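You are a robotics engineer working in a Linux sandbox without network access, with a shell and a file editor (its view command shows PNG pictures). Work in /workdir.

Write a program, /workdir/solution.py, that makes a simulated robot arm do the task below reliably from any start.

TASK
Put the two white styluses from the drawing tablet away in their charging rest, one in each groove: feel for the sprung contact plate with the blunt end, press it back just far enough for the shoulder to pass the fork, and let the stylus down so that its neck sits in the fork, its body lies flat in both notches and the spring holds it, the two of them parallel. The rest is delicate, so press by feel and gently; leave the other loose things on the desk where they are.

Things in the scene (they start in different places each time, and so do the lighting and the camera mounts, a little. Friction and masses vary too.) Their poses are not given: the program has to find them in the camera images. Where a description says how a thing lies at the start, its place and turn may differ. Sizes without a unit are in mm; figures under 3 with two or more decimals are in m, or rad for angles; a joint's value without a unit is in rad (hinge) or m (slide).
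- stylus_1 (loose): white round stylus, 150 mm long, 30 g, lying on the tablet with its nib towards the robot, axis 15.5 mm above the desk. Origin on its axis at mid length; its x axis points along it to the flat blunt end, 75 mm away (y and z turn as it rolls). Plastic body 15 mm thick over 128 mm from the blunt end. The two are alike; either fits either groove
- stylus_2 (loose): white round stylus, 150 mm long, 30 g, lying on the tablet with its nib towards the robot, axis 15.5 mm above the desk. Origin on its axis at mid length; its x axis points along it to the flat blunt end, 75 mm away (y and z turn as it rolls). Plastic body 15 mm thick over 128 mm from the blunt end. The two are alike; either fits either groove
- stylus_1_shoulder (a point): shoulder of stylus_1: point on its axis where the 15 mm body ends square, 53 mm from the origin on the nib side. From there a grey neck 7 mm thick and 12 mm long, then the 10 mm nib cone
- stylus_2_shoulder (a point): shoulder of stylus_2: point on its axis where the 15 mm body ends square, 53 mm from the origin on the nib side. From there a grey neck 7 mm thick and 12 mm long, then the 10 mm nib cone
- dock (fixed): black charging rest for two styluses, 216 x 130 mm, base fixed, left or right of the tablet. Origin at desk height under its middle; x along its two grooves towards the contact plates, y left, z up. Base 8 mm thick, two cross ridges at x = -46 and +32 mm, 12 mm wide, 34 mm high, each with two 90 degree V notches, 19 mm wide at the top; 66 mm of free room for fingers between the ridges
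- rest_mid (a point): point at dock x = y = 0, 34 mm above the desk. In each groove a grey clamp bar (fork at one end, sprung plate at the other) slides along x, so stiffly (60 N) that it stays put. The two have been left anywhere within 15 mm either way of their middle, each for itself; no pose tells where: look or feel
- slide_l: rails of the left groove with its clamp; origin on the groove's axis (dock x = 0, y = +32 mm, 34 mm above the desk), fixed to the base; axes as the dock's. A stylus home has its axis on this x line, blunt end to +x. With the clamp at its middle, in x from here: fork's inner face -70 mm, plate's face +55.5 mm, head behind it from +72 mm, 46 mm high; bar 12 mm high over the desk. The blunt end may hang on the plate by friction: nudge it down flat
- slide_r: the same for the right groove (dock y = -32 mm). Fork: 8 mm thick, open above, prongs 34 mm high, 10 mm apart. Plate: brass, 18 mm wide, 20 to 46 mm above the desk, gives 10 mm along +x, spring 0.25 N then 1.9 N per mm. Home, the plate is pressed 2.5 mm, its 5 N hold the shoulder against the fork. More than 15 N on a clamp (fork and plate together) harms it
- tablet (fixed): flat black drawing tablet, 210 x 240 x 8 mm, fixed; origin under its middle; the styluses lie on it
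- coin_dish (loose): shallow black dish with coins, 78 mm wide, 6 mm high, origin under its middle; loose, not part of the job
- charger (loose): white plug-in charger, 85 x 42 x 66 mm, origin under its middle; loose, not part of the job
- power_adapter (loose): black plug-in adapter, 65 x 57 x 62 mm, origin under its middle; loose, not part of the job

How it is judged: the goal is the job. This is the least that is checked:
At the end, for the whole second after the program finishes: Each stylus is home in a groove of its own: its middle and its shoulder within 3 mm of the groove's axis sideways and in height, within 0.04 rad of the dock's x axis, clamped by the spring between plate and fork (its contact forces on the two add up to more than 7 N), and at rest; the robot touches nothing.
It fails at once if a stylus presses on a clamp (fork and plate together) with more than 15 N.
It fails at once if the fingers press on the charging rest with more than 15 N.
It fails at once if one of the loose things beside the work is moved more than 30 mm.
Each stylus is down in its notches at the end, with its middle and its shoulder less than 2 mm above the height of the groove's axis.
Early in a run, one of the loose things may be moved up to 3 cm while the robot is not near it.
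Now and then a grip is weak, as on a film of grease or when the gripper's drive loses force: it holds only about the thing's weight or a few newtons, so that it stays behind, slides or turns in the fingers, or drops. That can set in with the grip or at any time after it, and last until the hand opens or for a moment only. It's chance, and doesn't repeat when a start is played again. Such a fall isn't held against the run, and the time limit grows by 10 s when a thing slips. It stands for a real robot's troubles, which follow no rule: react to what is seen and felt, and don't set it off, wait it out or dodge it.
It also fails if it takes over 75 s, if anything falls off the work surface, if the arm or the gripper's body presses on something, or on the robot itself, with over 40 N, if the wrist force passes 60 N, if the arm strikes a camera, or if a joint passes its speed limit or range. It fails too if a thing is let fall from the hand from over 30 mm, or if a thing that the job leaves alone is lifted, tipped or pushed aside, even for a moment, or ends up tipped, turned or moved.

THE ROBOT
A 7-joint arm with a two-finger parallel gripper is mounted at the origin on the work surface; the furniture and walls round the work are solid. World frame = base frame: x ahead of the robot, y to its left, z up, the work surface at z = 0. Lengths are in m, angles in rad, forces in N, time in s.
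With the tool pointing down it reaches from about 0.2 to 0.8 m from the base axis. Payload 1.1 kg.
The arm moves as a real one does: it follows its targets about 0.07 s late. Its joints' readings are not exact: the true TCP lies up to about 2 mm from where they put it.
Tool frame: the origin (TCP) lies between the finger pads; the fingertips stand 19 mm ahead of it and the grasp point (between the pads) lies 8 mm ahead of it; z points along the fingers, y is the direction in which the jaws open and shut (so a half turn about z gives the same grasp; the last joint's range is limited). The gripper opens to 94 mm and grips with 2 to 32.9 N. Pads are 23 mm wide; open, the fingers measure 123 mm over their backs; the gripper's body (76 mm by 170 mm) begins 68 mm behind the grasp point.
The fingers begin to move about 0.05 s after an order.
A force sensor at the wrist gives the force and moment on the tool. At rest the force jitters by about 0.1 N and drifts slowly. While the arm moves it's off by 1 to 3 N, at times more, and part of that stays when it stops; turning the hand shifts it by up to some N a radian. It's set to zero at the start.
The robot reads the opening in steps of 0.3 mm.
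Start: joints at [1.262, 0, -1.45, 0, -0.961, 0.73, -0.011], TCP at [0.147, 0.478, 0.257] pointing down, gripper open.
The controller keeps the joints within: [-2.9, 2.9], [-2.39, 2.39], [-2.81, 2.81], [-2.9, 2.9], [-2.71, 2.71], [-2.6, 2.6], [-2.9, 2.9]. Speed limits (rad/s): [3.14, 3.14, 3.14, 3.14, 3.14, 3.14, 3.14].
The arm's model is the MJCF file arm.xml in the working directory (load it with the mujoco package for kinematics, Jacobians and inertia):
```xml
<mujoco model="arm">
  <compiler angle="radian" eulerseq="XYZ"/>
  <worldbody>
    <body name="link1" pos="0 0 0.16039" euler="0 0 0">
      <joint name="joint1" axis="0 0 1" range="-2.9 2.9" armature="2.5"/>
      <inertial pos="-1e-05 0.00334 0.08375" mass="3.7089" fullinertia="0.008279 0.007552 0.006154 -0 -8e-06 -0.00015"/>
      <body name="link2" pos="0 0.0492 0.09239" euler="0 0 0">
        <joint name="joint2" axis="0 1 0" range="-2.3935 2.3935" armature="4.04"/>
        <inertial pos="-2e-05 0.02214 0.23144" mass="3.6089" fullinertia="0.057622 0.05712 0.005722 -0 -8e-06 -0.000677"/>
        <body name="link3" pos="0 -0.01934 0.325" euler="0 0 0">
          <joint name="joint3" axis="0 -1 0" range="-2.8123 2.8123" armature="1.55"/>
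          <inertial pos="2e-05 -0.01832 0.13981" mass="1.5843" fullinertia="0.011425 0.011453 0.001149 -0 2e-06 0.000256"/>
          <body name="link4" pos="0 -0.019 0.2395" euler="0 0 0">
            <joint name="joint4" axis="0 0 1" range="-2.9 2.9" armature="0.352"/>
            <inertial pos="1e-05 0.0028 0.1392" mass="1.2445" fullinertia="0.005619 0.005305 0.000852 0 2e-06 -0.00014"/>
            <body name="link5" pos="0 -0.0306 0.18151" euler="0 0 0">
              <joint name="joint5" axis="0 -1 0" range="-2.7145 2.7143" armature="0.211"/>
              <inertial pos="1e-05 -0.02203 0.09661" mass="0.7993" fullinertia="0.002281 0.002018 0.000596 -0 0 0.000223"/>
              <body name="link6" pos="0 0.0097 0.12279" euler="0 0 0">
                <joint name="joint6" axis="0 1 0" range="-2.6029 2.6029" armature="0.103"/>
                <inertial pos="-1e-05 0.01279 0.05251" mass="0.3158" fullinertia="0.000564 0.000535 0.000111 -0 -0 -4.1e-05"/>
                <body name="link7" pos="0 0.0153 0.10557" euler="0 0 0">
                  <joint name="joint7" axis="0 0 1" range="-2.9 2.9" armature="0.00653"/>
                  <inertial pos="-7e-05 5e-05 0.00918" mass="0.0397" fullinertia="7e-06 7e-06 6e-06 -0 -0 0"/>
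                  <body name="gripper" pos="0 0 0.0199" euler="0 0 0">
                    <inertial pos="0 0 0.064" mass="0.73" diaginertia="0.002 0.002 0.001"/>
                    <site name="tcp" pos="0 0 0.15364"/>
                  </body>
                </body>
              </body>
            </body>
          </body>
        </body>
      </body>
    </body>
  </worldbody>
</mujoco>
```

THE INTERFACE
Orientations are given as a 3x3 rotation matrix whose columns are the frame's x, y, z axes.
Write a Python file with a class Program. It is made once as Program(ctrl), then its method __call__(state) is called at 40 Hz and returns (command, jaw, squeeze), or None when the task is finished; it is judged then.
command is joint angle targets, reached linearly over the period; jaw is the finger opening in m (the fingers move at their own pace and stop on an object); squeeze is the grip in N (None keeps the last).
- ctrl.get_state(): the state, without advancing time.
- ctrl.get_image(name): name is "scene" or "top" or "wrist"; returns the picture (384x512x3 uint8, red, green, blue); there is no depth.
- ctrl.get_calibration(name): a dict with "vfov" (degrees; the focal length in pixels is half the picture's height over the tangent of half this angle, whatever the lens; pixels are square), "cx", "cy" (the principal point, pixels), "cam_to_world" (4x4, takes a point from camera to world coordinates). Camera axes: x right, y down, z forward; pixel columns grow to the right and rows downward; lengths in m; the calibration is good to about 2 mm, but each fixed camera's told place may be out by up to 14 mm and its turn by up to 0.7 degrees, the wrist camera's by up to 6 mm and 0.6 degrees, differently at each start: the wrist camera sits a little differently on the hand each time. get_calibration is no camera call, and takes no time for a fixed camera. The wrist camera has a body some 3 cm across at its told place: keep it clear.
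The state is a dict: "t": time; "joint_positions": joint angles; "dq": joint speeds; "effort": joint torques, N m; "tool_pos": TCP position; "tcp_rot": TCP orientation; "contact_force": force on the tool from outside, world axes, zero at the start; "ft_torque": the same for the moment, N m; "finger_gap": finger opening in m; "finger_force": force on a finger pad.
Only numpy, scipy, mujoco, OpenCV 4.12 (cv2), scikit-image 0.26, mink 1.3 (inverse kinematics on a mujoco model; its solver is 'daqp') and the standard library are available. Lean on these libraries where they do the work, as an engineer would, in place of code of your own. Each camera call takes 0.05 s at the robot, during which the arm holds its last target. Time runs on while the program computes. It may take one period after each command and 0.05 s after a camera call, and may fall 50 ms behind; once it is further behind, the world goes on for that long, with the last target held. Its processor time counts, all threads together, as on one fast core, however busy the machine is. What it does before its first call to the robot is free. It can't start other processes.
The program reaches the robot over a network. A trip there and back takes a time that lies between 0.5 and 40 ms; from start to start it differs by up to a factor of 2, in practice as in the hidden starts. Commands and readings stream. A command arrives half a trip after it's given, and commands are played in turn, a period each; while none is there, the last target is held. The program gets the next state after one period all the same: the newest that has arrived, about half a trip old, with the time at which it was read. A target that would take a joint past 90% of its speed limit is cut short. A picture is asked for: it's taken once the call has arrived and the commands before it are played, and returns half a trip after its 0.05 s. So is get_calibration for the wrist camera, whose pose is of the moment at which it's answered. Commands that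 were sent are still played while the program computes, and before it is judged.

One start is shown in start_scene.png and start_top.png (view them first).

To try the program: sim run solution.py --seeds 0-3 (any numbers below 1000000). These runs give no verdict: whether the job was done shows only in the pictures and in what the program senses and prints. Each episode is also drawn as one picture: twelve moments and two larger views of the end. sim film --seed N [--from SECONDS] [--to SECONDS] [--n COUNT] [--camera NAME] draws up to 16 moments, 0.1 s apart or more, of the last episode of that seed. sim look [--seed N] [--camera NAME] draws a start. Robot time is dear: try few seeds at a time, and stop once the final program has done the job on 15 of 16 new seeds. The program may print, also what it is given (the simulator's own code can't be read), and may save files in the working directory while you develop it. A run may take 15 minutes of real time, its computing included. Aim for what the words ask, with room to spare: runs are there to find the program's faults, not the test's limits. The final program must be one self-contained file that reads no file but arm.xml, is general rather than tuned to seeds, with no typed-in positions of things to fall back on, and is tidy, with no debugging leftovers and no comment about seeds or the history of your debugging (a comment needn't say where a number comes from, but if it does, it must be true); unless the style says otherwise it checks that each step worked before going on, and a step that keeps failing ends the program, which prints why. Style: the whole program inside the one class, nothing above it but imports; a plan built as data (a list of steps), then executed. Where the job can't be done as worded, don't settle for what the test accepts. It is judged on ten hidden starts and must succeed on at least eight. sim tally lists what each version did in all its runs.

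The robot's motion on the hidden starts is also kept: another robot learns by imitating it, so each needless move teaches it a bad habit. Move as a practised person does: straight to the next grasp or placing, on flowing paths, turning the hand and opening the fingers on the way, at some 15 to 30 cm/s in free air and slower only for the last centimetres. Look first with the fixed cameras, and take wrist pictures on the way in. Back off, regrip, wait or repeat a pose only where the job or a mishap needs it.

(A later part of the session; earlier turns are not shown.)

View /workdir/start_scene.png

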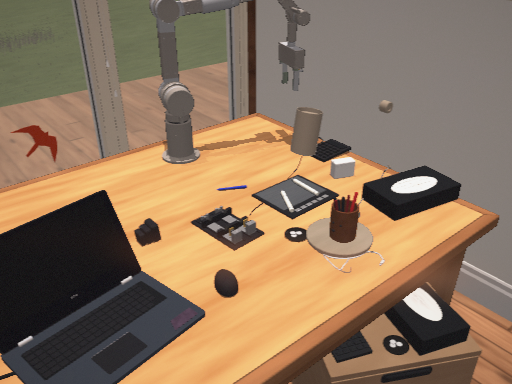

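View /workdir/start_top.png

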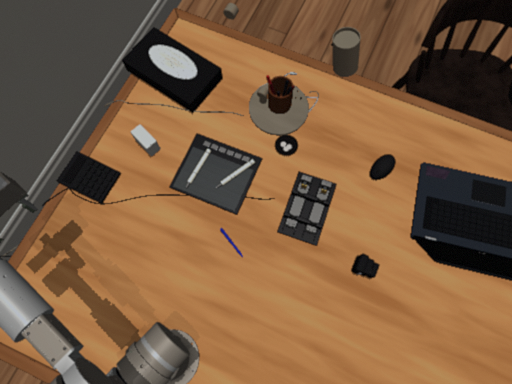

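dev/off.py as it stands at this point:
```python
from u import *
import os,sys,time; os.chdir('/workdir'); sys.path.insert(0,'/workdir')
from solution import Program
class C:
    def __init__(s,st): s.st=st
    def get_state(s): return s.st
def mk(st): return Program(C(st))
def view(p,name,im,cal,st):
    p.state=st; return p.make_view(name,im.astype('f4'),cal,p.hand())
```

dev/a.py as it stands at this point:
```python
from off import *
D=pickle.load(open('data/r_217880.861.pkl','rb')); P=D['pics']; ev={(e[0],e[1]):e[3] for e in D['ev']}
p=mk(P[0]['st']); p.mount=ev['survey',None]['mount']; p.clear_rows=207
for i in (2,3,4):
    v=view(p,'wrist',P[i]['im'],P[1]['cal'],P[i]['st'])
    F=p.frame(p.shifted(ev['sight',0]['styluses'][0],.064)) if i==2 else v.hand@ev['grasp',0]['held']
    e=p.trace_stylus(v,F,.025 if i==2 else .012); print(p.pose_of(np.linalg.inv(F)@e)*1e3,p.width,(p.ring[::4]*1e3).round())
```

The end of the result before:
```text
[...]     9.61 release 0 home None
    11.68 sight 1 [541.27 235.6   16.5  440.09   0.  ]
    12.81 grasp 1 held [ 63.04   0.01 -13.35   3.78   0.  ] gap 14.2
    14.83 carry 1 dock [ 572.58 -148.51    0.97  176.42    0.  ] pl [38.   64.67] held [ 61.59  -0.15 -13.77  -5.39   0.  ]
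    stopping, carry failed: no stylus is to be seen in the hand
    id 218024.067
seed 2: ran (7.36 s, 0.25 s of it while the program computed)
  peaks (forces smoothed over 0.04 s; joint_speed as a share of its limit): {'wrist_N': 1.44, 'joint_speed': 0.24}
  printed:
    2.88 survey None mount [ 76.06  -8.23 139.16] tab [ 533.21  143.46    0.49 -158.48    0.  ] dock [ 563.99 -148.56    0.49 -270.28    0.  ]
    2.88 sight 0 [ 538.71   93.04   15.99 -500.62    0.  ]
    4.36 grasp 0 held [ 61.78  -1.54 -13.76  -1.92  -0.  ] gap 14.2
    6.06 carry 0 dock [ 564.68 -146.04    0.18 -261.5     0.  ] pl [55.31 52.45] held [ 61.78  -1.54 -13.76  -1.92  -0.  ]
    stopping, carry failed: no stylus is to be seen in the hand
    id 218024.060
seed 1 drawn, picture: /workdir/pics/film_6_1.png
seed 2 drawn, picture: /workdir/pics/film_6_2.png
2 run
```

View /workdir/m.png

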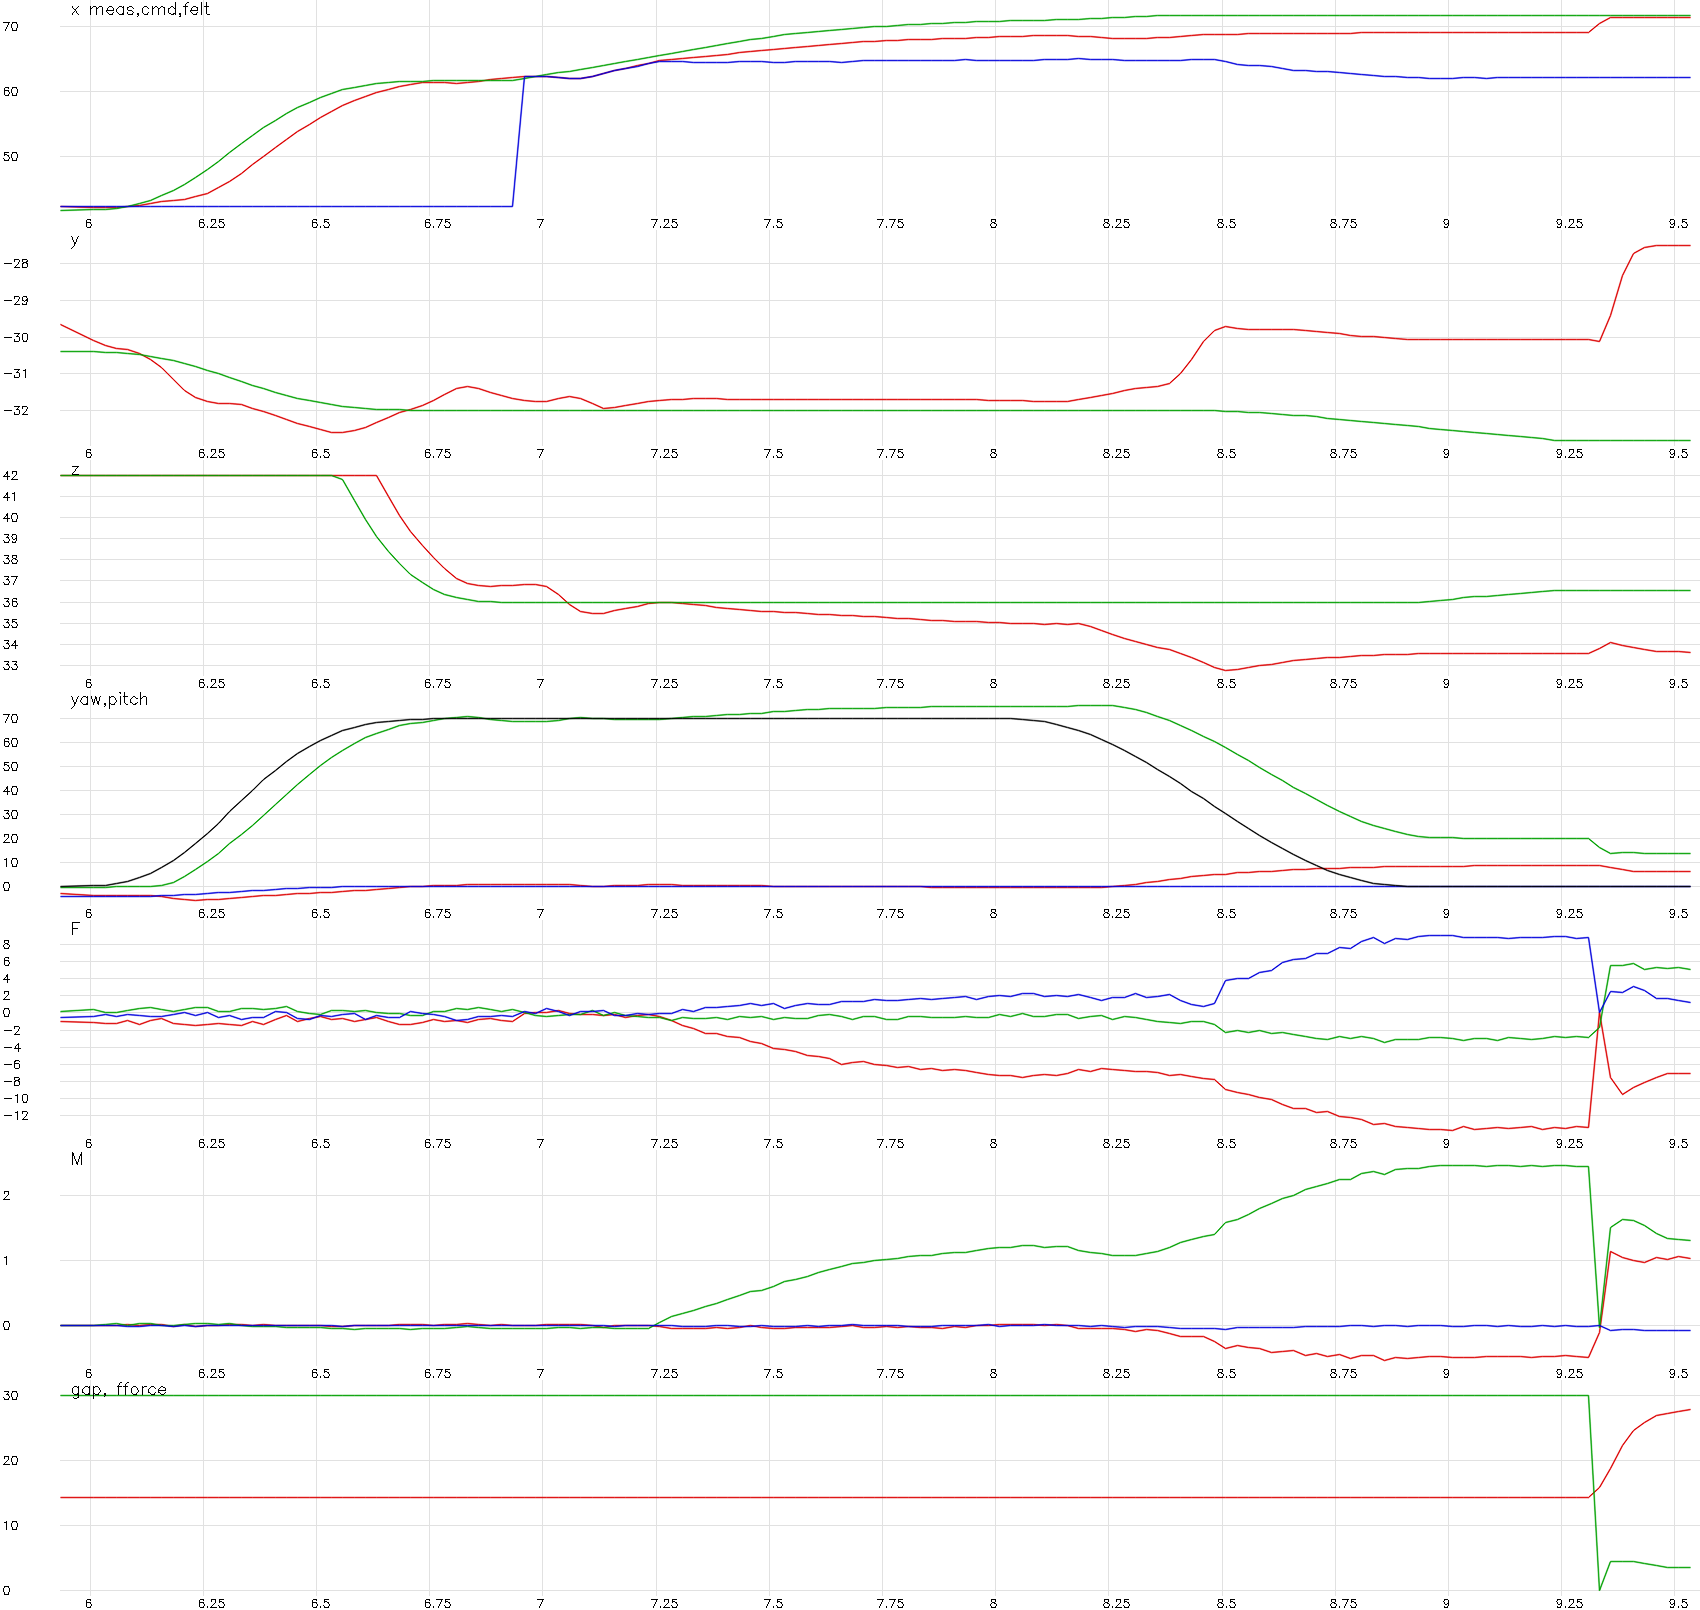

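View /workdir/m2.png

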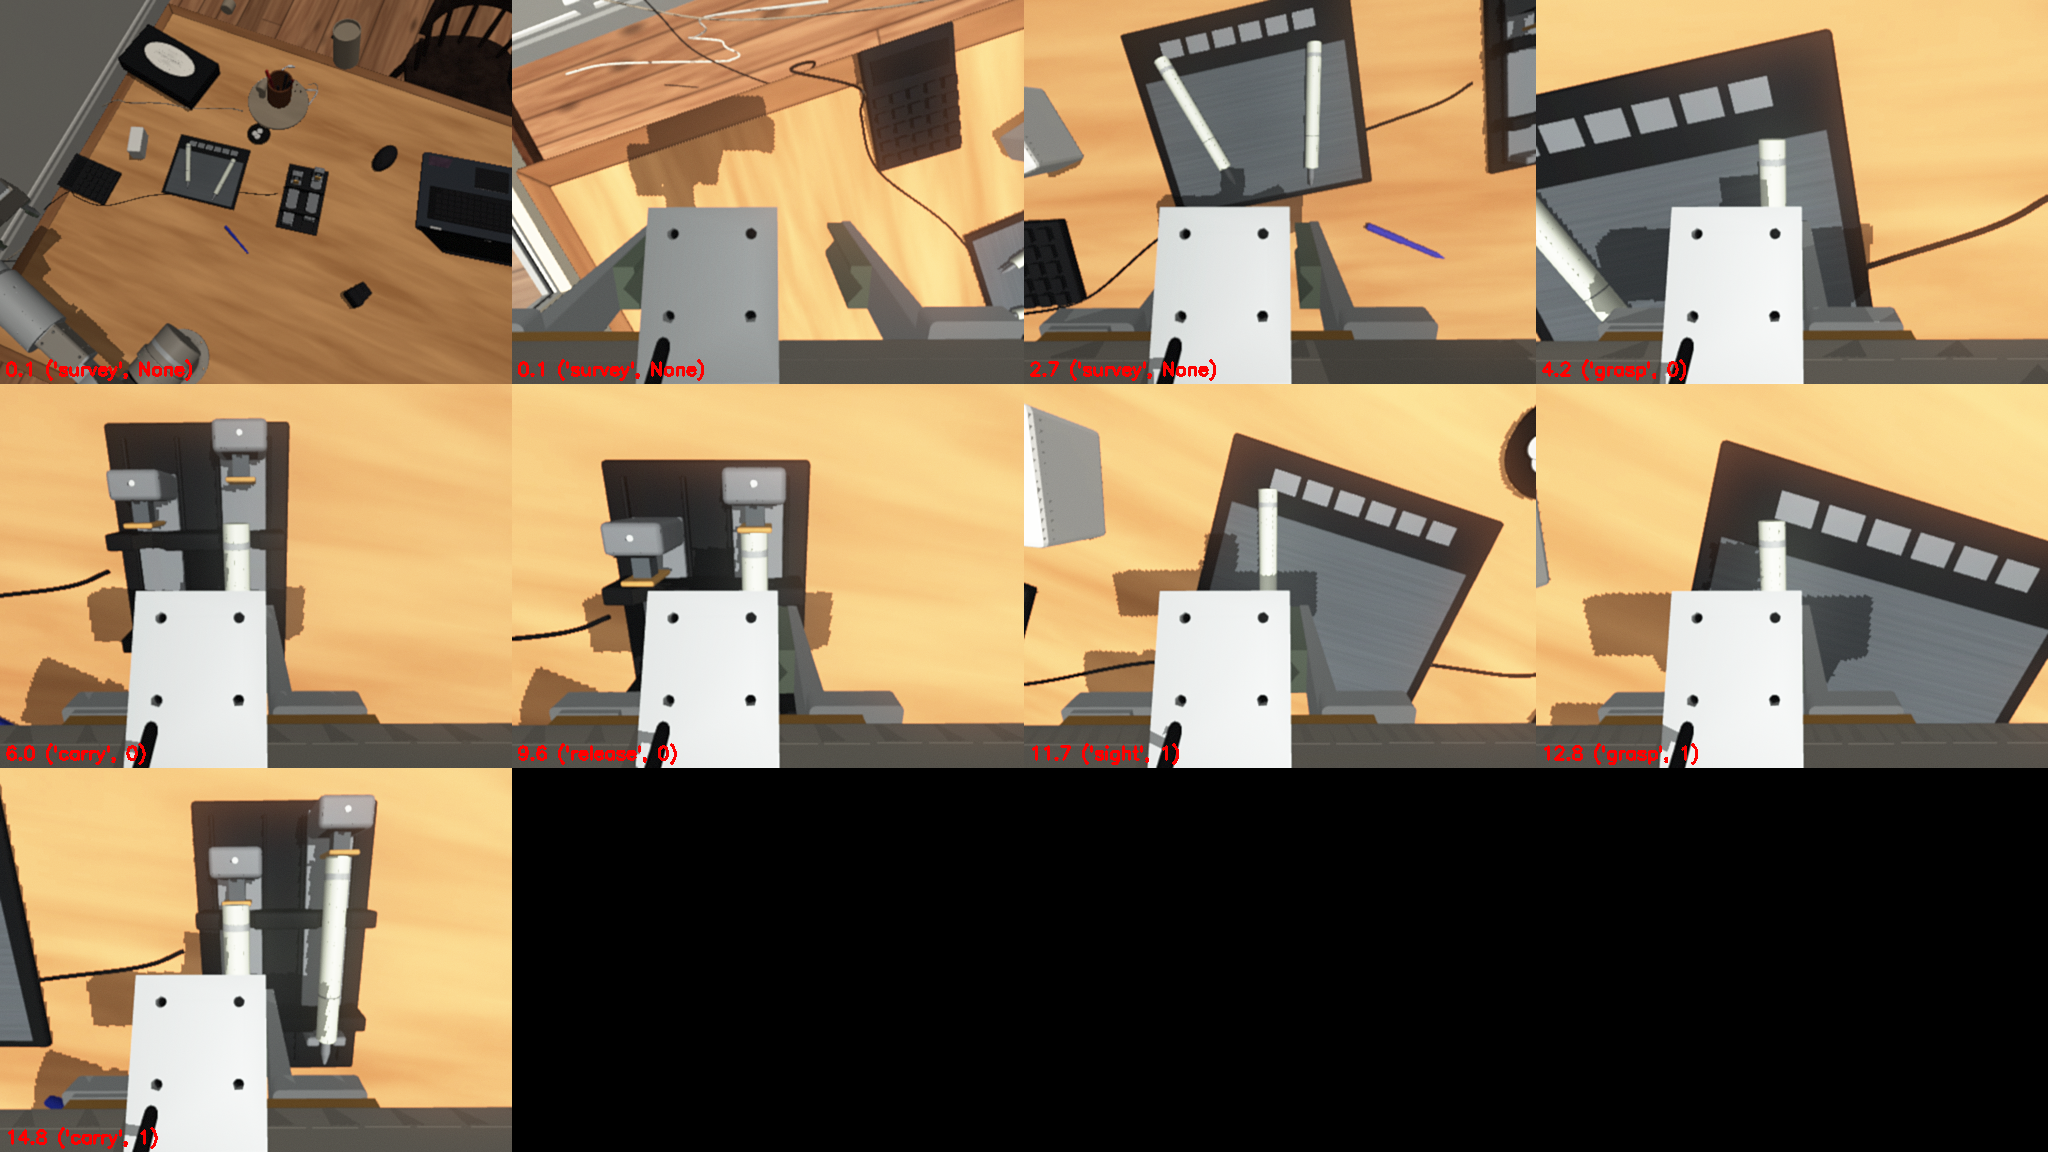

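```bash
cd /workdir/dev; cat > j.py <<'E'
from off import *
import mujoco
D=pickle.load(open(f'data/r_{sys.argv[1]}.pkl','rb')); t0,t1=map(float,sys.argv[2:4]); L=[l for l in D['log'] if l['cmd'] is not None and t0<l['st']['t']<t1]
t=np.array([l['st']['t'] for l in L]); g=lambda k:np.array([l['st'][k] for l in L]); qc=np.array([l['cmd'] for l in L]);qd=np.array([l['q'] for l in L]); q=g('joint_positions');dq=g('dq')
m=mujoco.MjModel.from_xml_path('arm.xml');d=mujoco.MjData(m);G=[]
for a in q: d.qpos[:]=a; mujoco.mj_forward(m,d); G.append(d.qfrc_bias.copy())
tau=g('effort')-np.array(G); kp=[1600,2060,1150,400,400,360,143];kd=[115,150,70,13,13,8,1]; rows=[]
for j in range(7):
    c=np.interp(t-.058,t+.025,qc[:,j]); e=c-q[:,j]; vc=np.gradient(c,t)
    I=(tau[:,j]-kp[j]*e-kd[j]*(vc-dq[:,j]))/kp[j]
    rows.append((f'q{j+1}: e(r), I(g), boost(b), des-meas(k) mrad',1e3*np.c_[e,I,qc[:,j]-qd[:,j],np.interp(t-.058,t+.025,qd[:,j])-q[:,j]]))
rows.append(('F',g('contact_force')))
plot(t,rows,'m.png',H=220)
E
python j.py 218024.067 5.5 11.5
```

View /workdir/m.png

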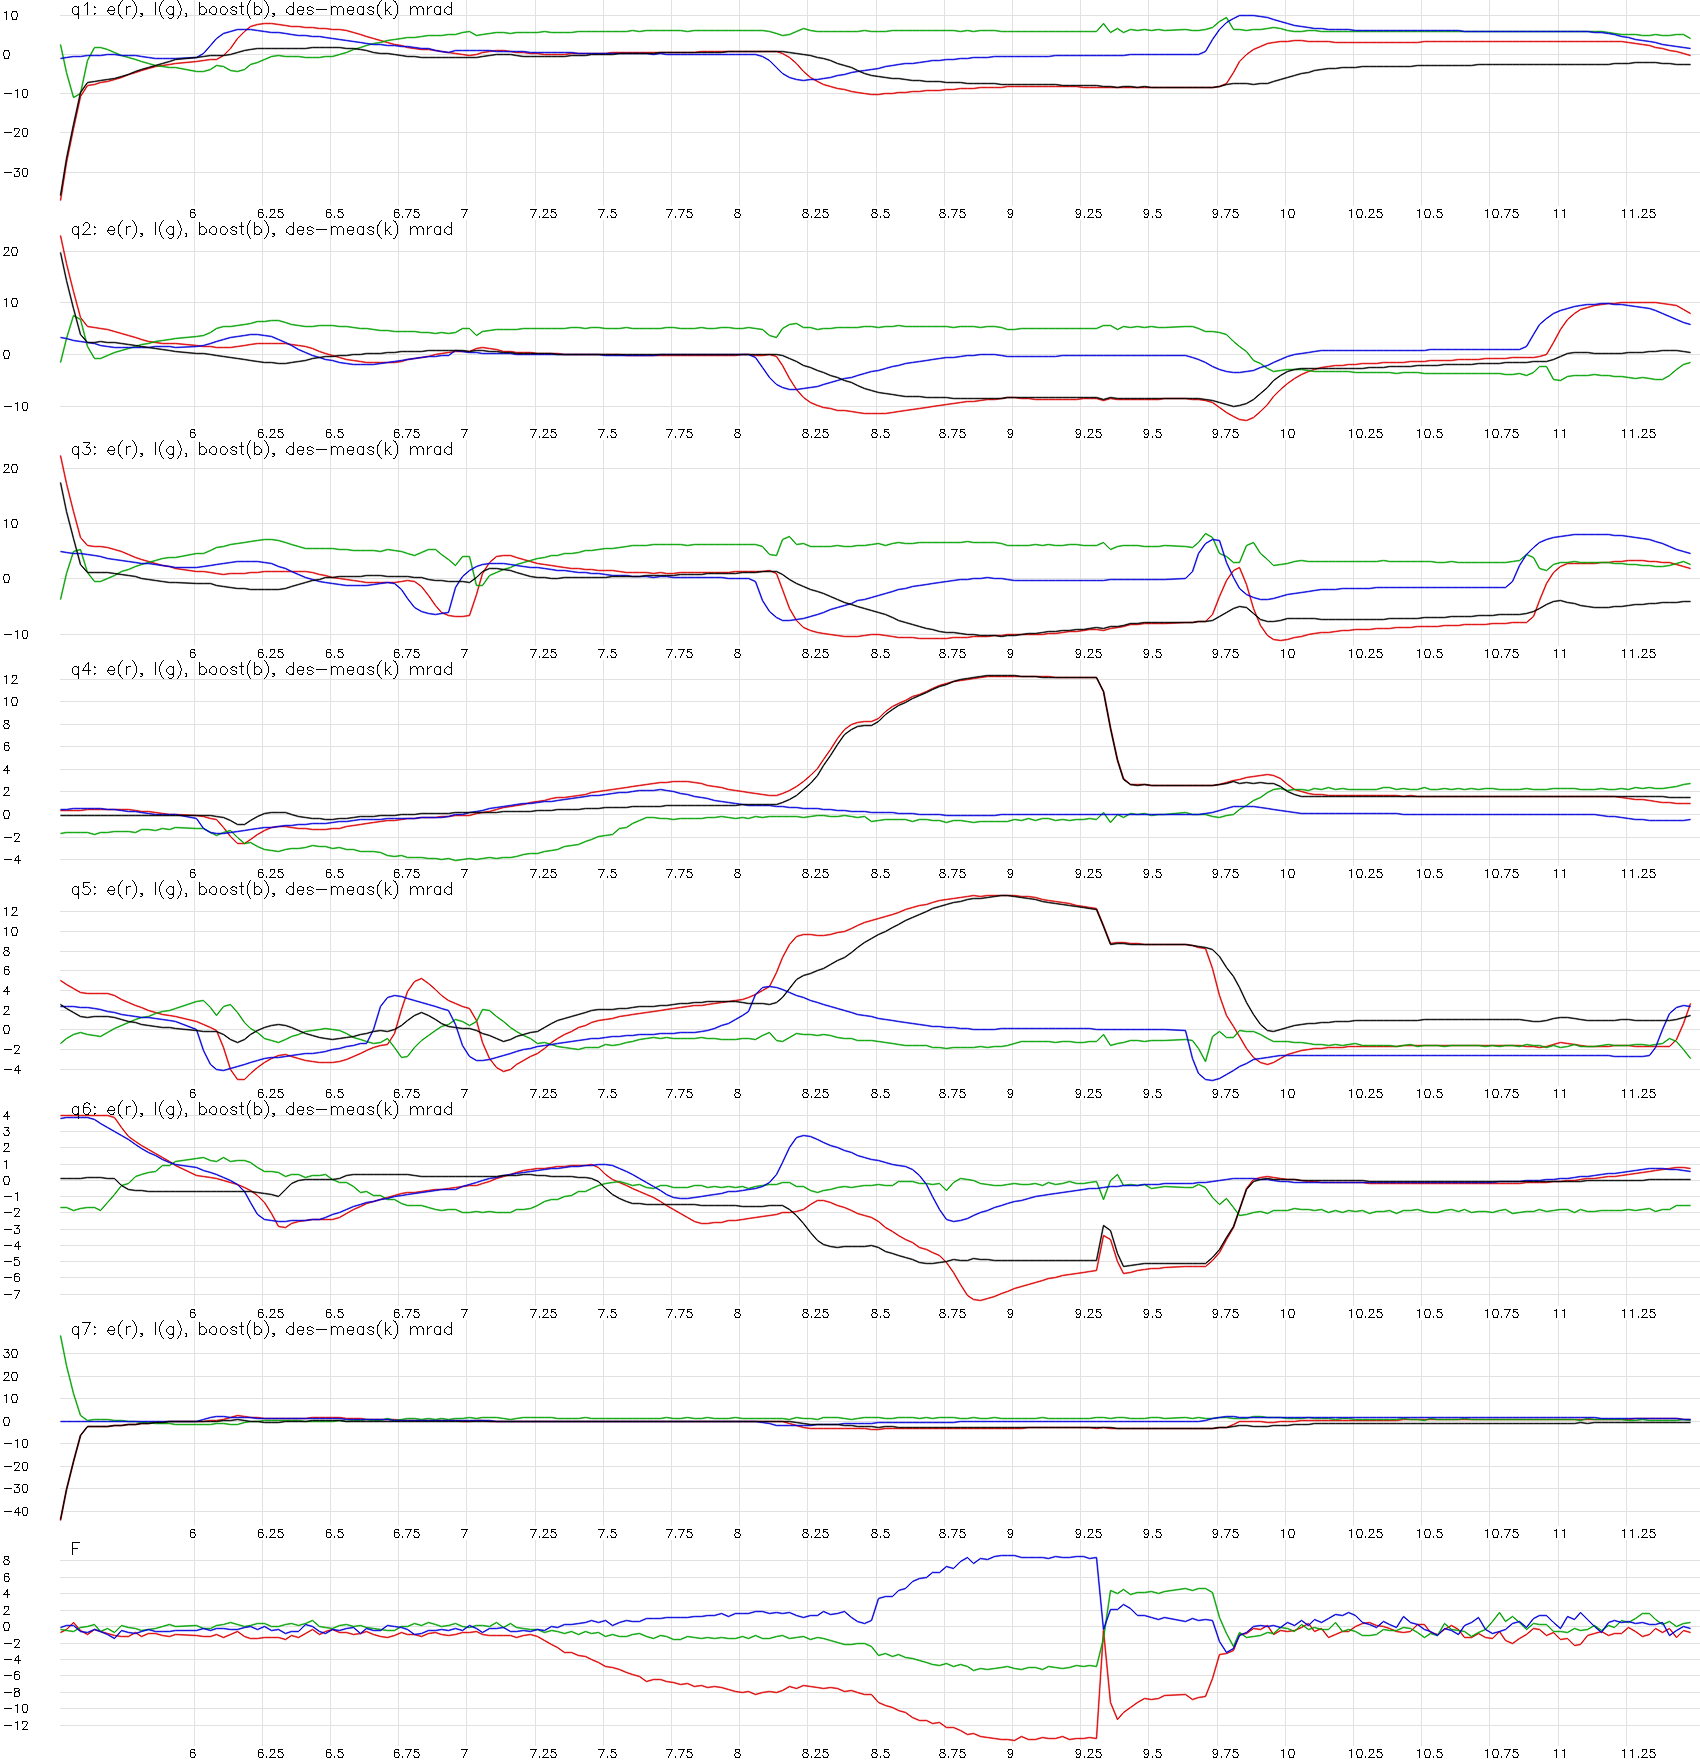

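```bash
cd /workdir/dev; cat > a.py <<'E'
from off import *
out=[]
for id,i,k in (('218024.067',4,('carry',0)),('218024.067',5,('carry',0)),('218024.067',8,('carry',1)),('218024.060',4,('carry',0))):
    D=pickle.load(open(f'data/r_{id}.pkl','rb')); P=D['pics']; ev={(e[0],e[1]):e[3] for e in D['ev']}
    p=mk(P[0]['st']); p.mount=ev['survey',None]['mount']; p.clear_rows=384
    v=view(p,'wrist',P[i]['im'],P[1]['cal'],P[i]['st']); F=p.frame(ev[k]['dock']); pl=ev[k]['plates']
    im=cv2.resize(((P[i]['im'][...,::-1]/255.)**.7*255).astype('u1'),None,fx=4,fy=4,interpolation=cv2.INTER_CUBIC)
    def ln(*pts): cv2.polylines(im,[((p.project(v,p.place(F,np.array(pts)*1e-3))+.5)*4-.5).round().astype('i4')],False,(0,0,255))
    ln((-108,65,8),(108,65,8),(108,-65,8),(-108,-65,8))
    for x in (26,38,-40,-52): ln((x,65,34),(x,-65,34))
    for y,c in zip((32,-32),pl*1e3): ln((c,y-12,46),(c,y+12,46)); ln((c-125.5,y-12,34),(c-125.5,y+12,34))
    out.append(im[60:1260,330:1500] if 1 else 0)
cv2.imwrite('m.png',cv2.resize(np.vstack([np.hstack(out[:2]),np.hstack(out[2:])]),None,fx=.82,fy=.82,interpolation=cv2.INTER_AREA))
E
python a.py; cd ..; sim film --seed 1 --from 8.2 --to 9.8 --n 6
```

View /workdir/m.png

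View /workdir/pics/film_6_1.png

```text
picture: /workdir/pics/part_0_1.png
```

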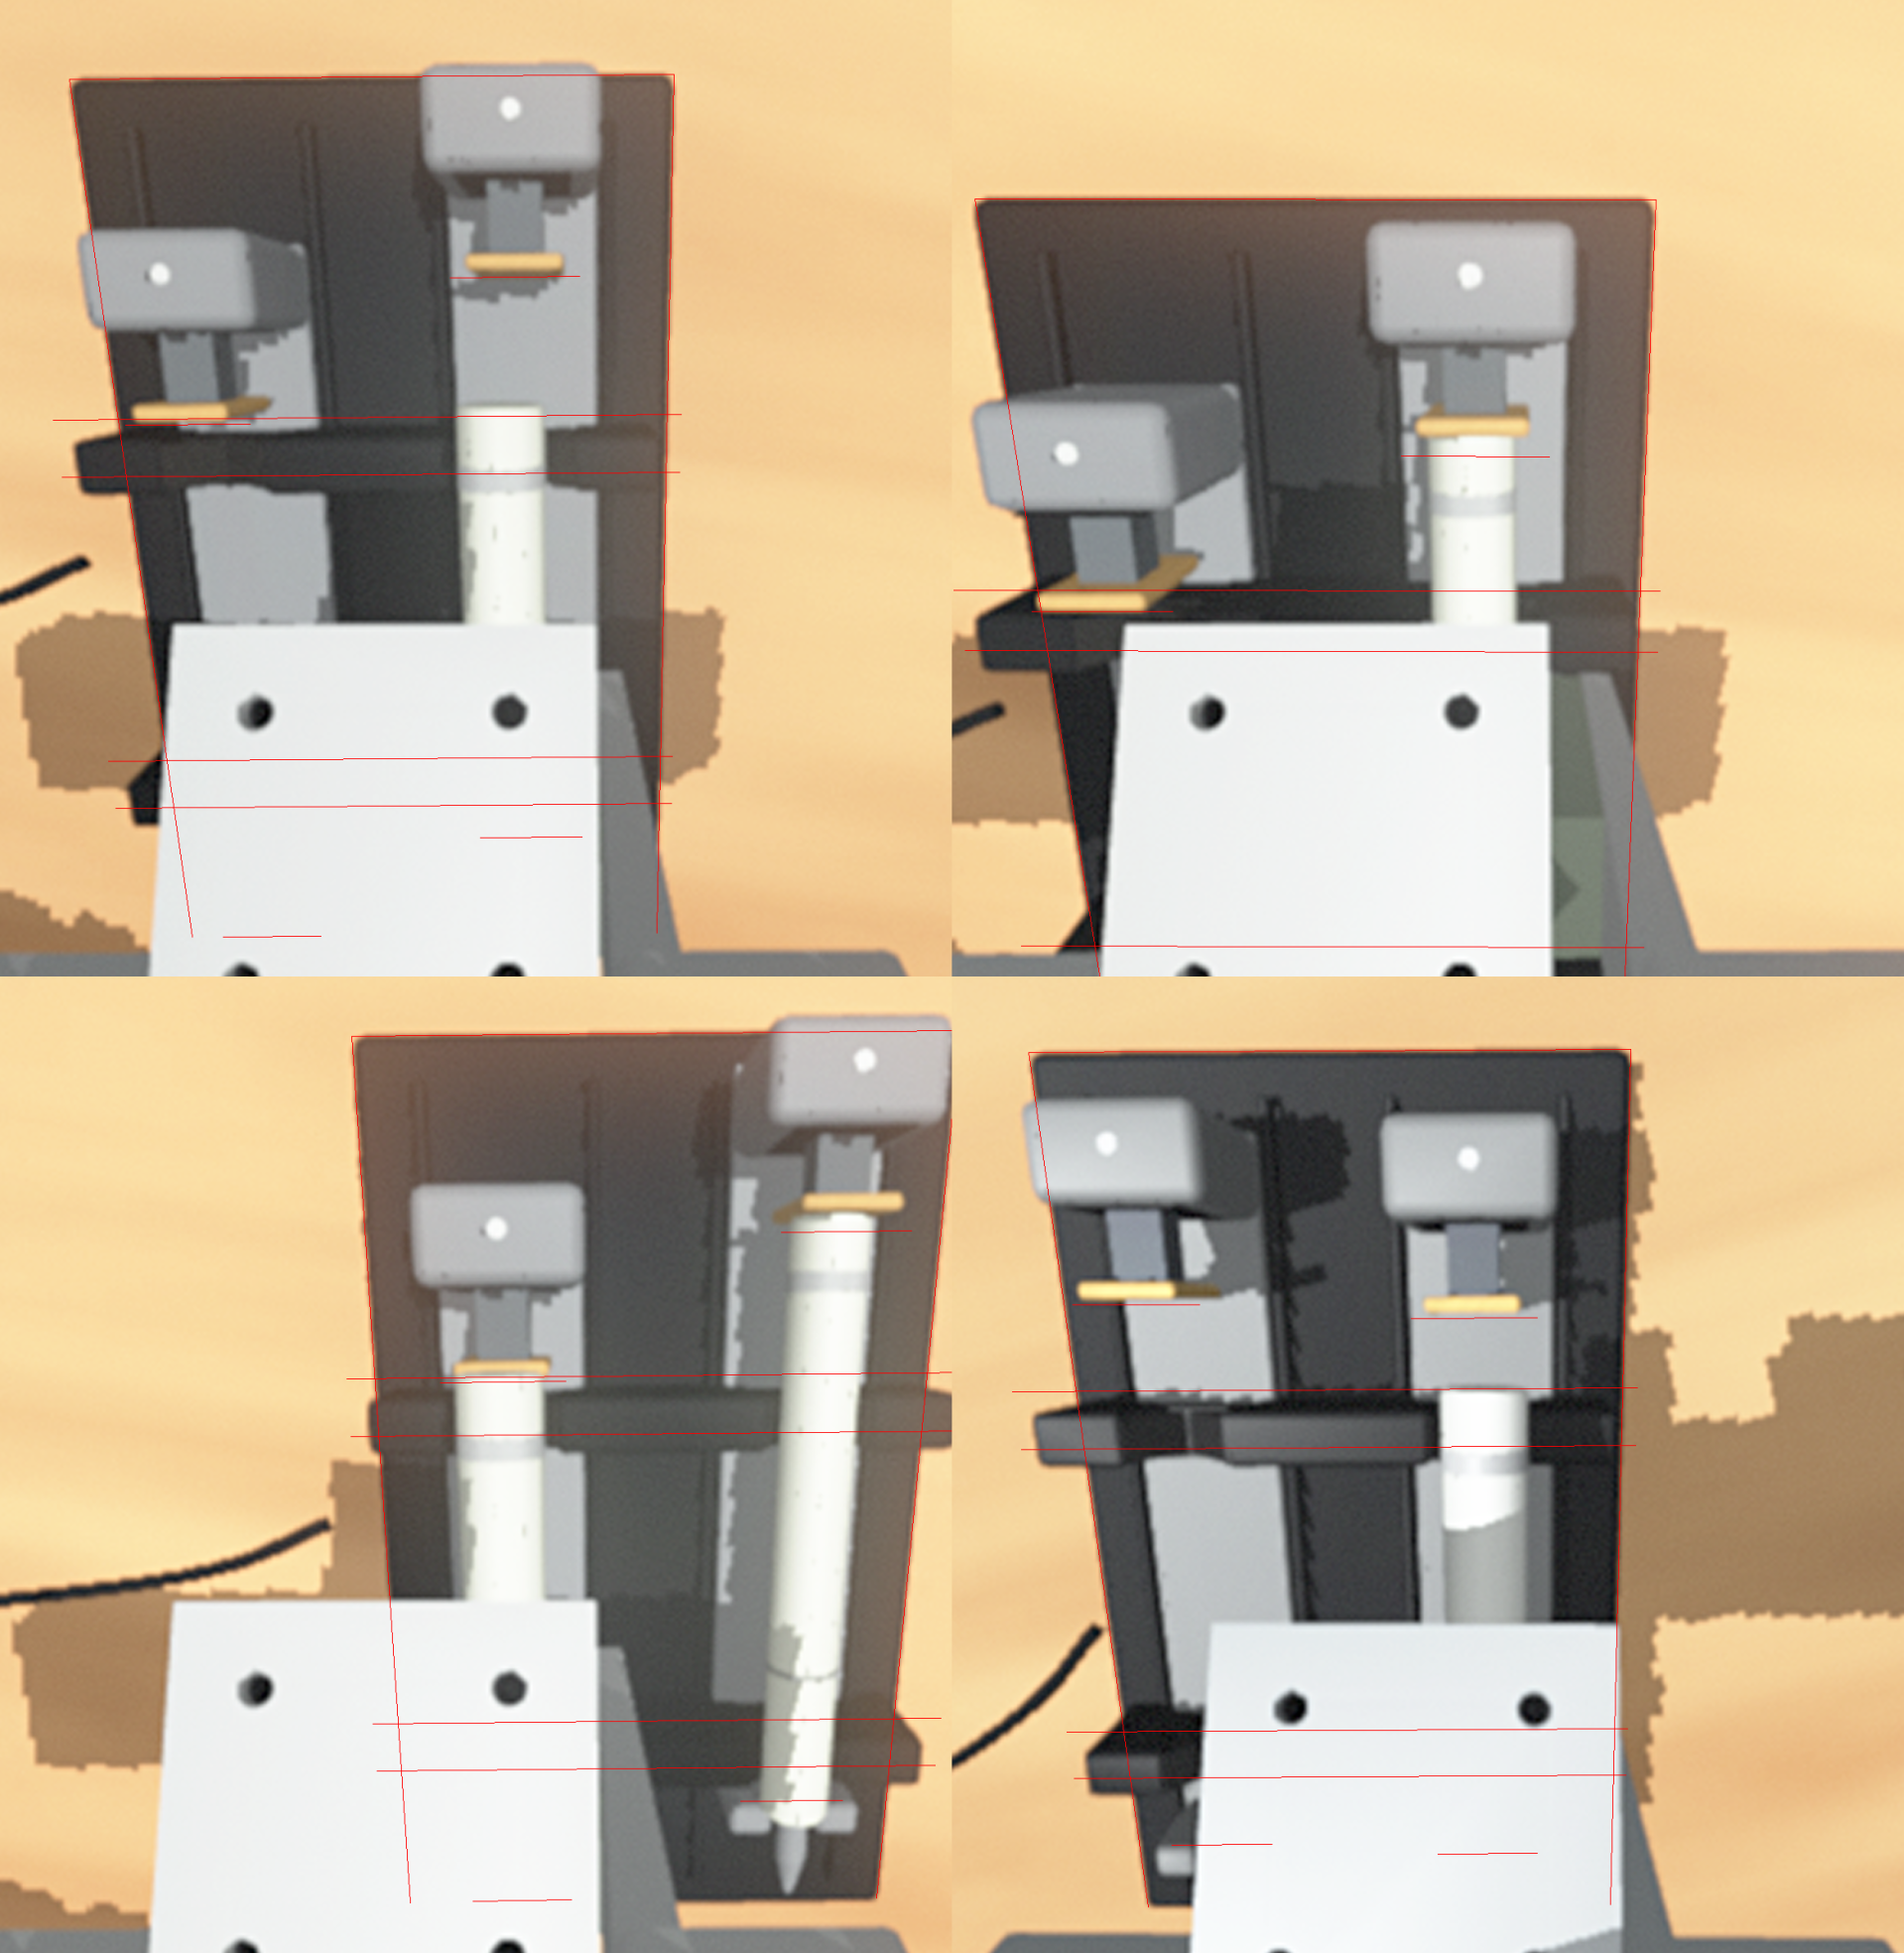

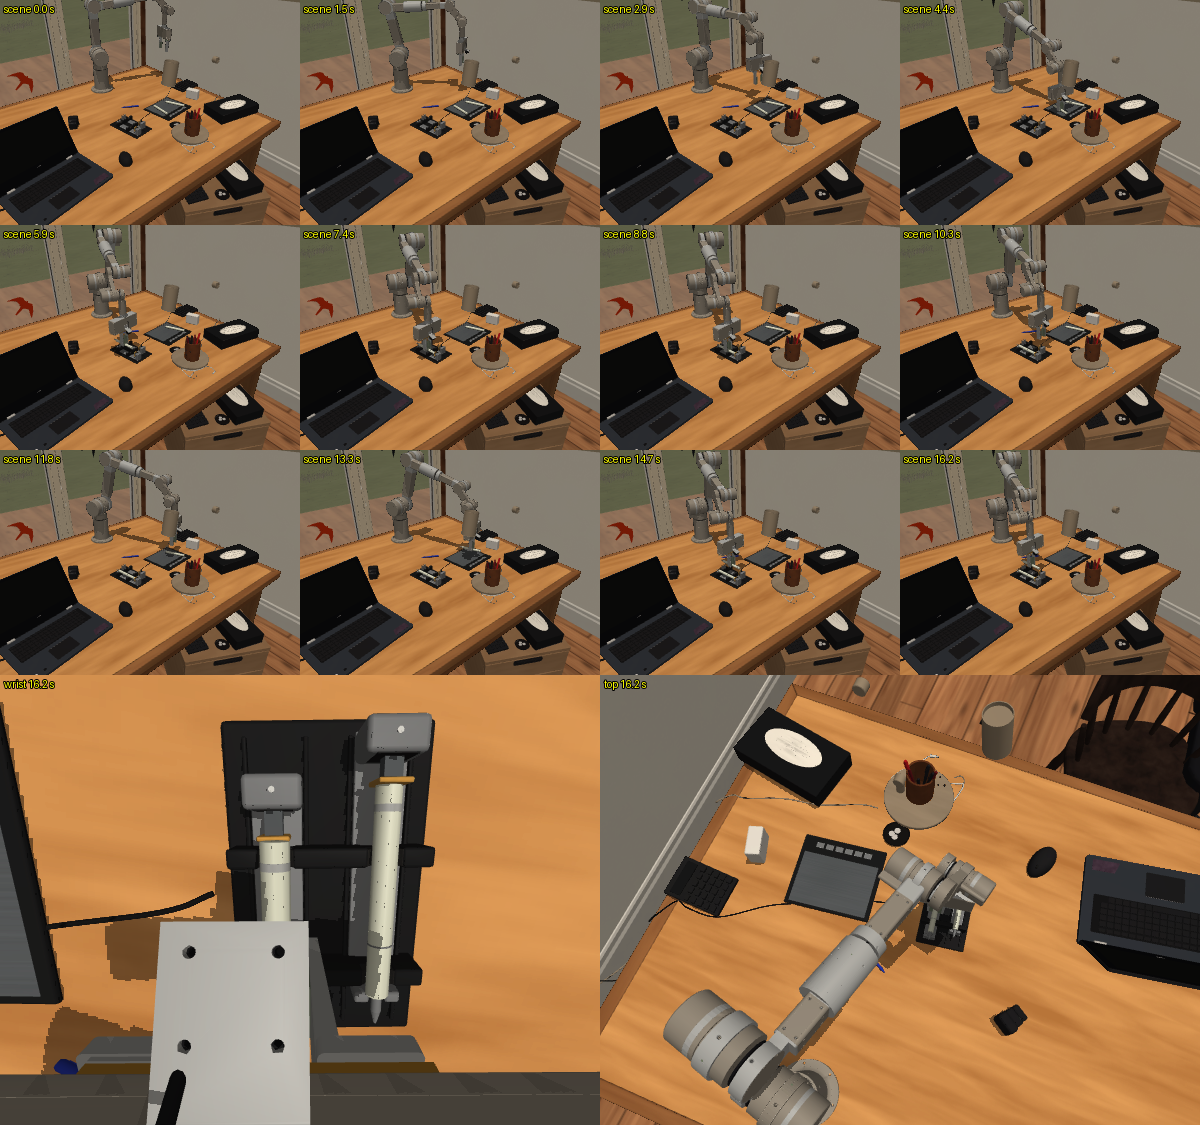

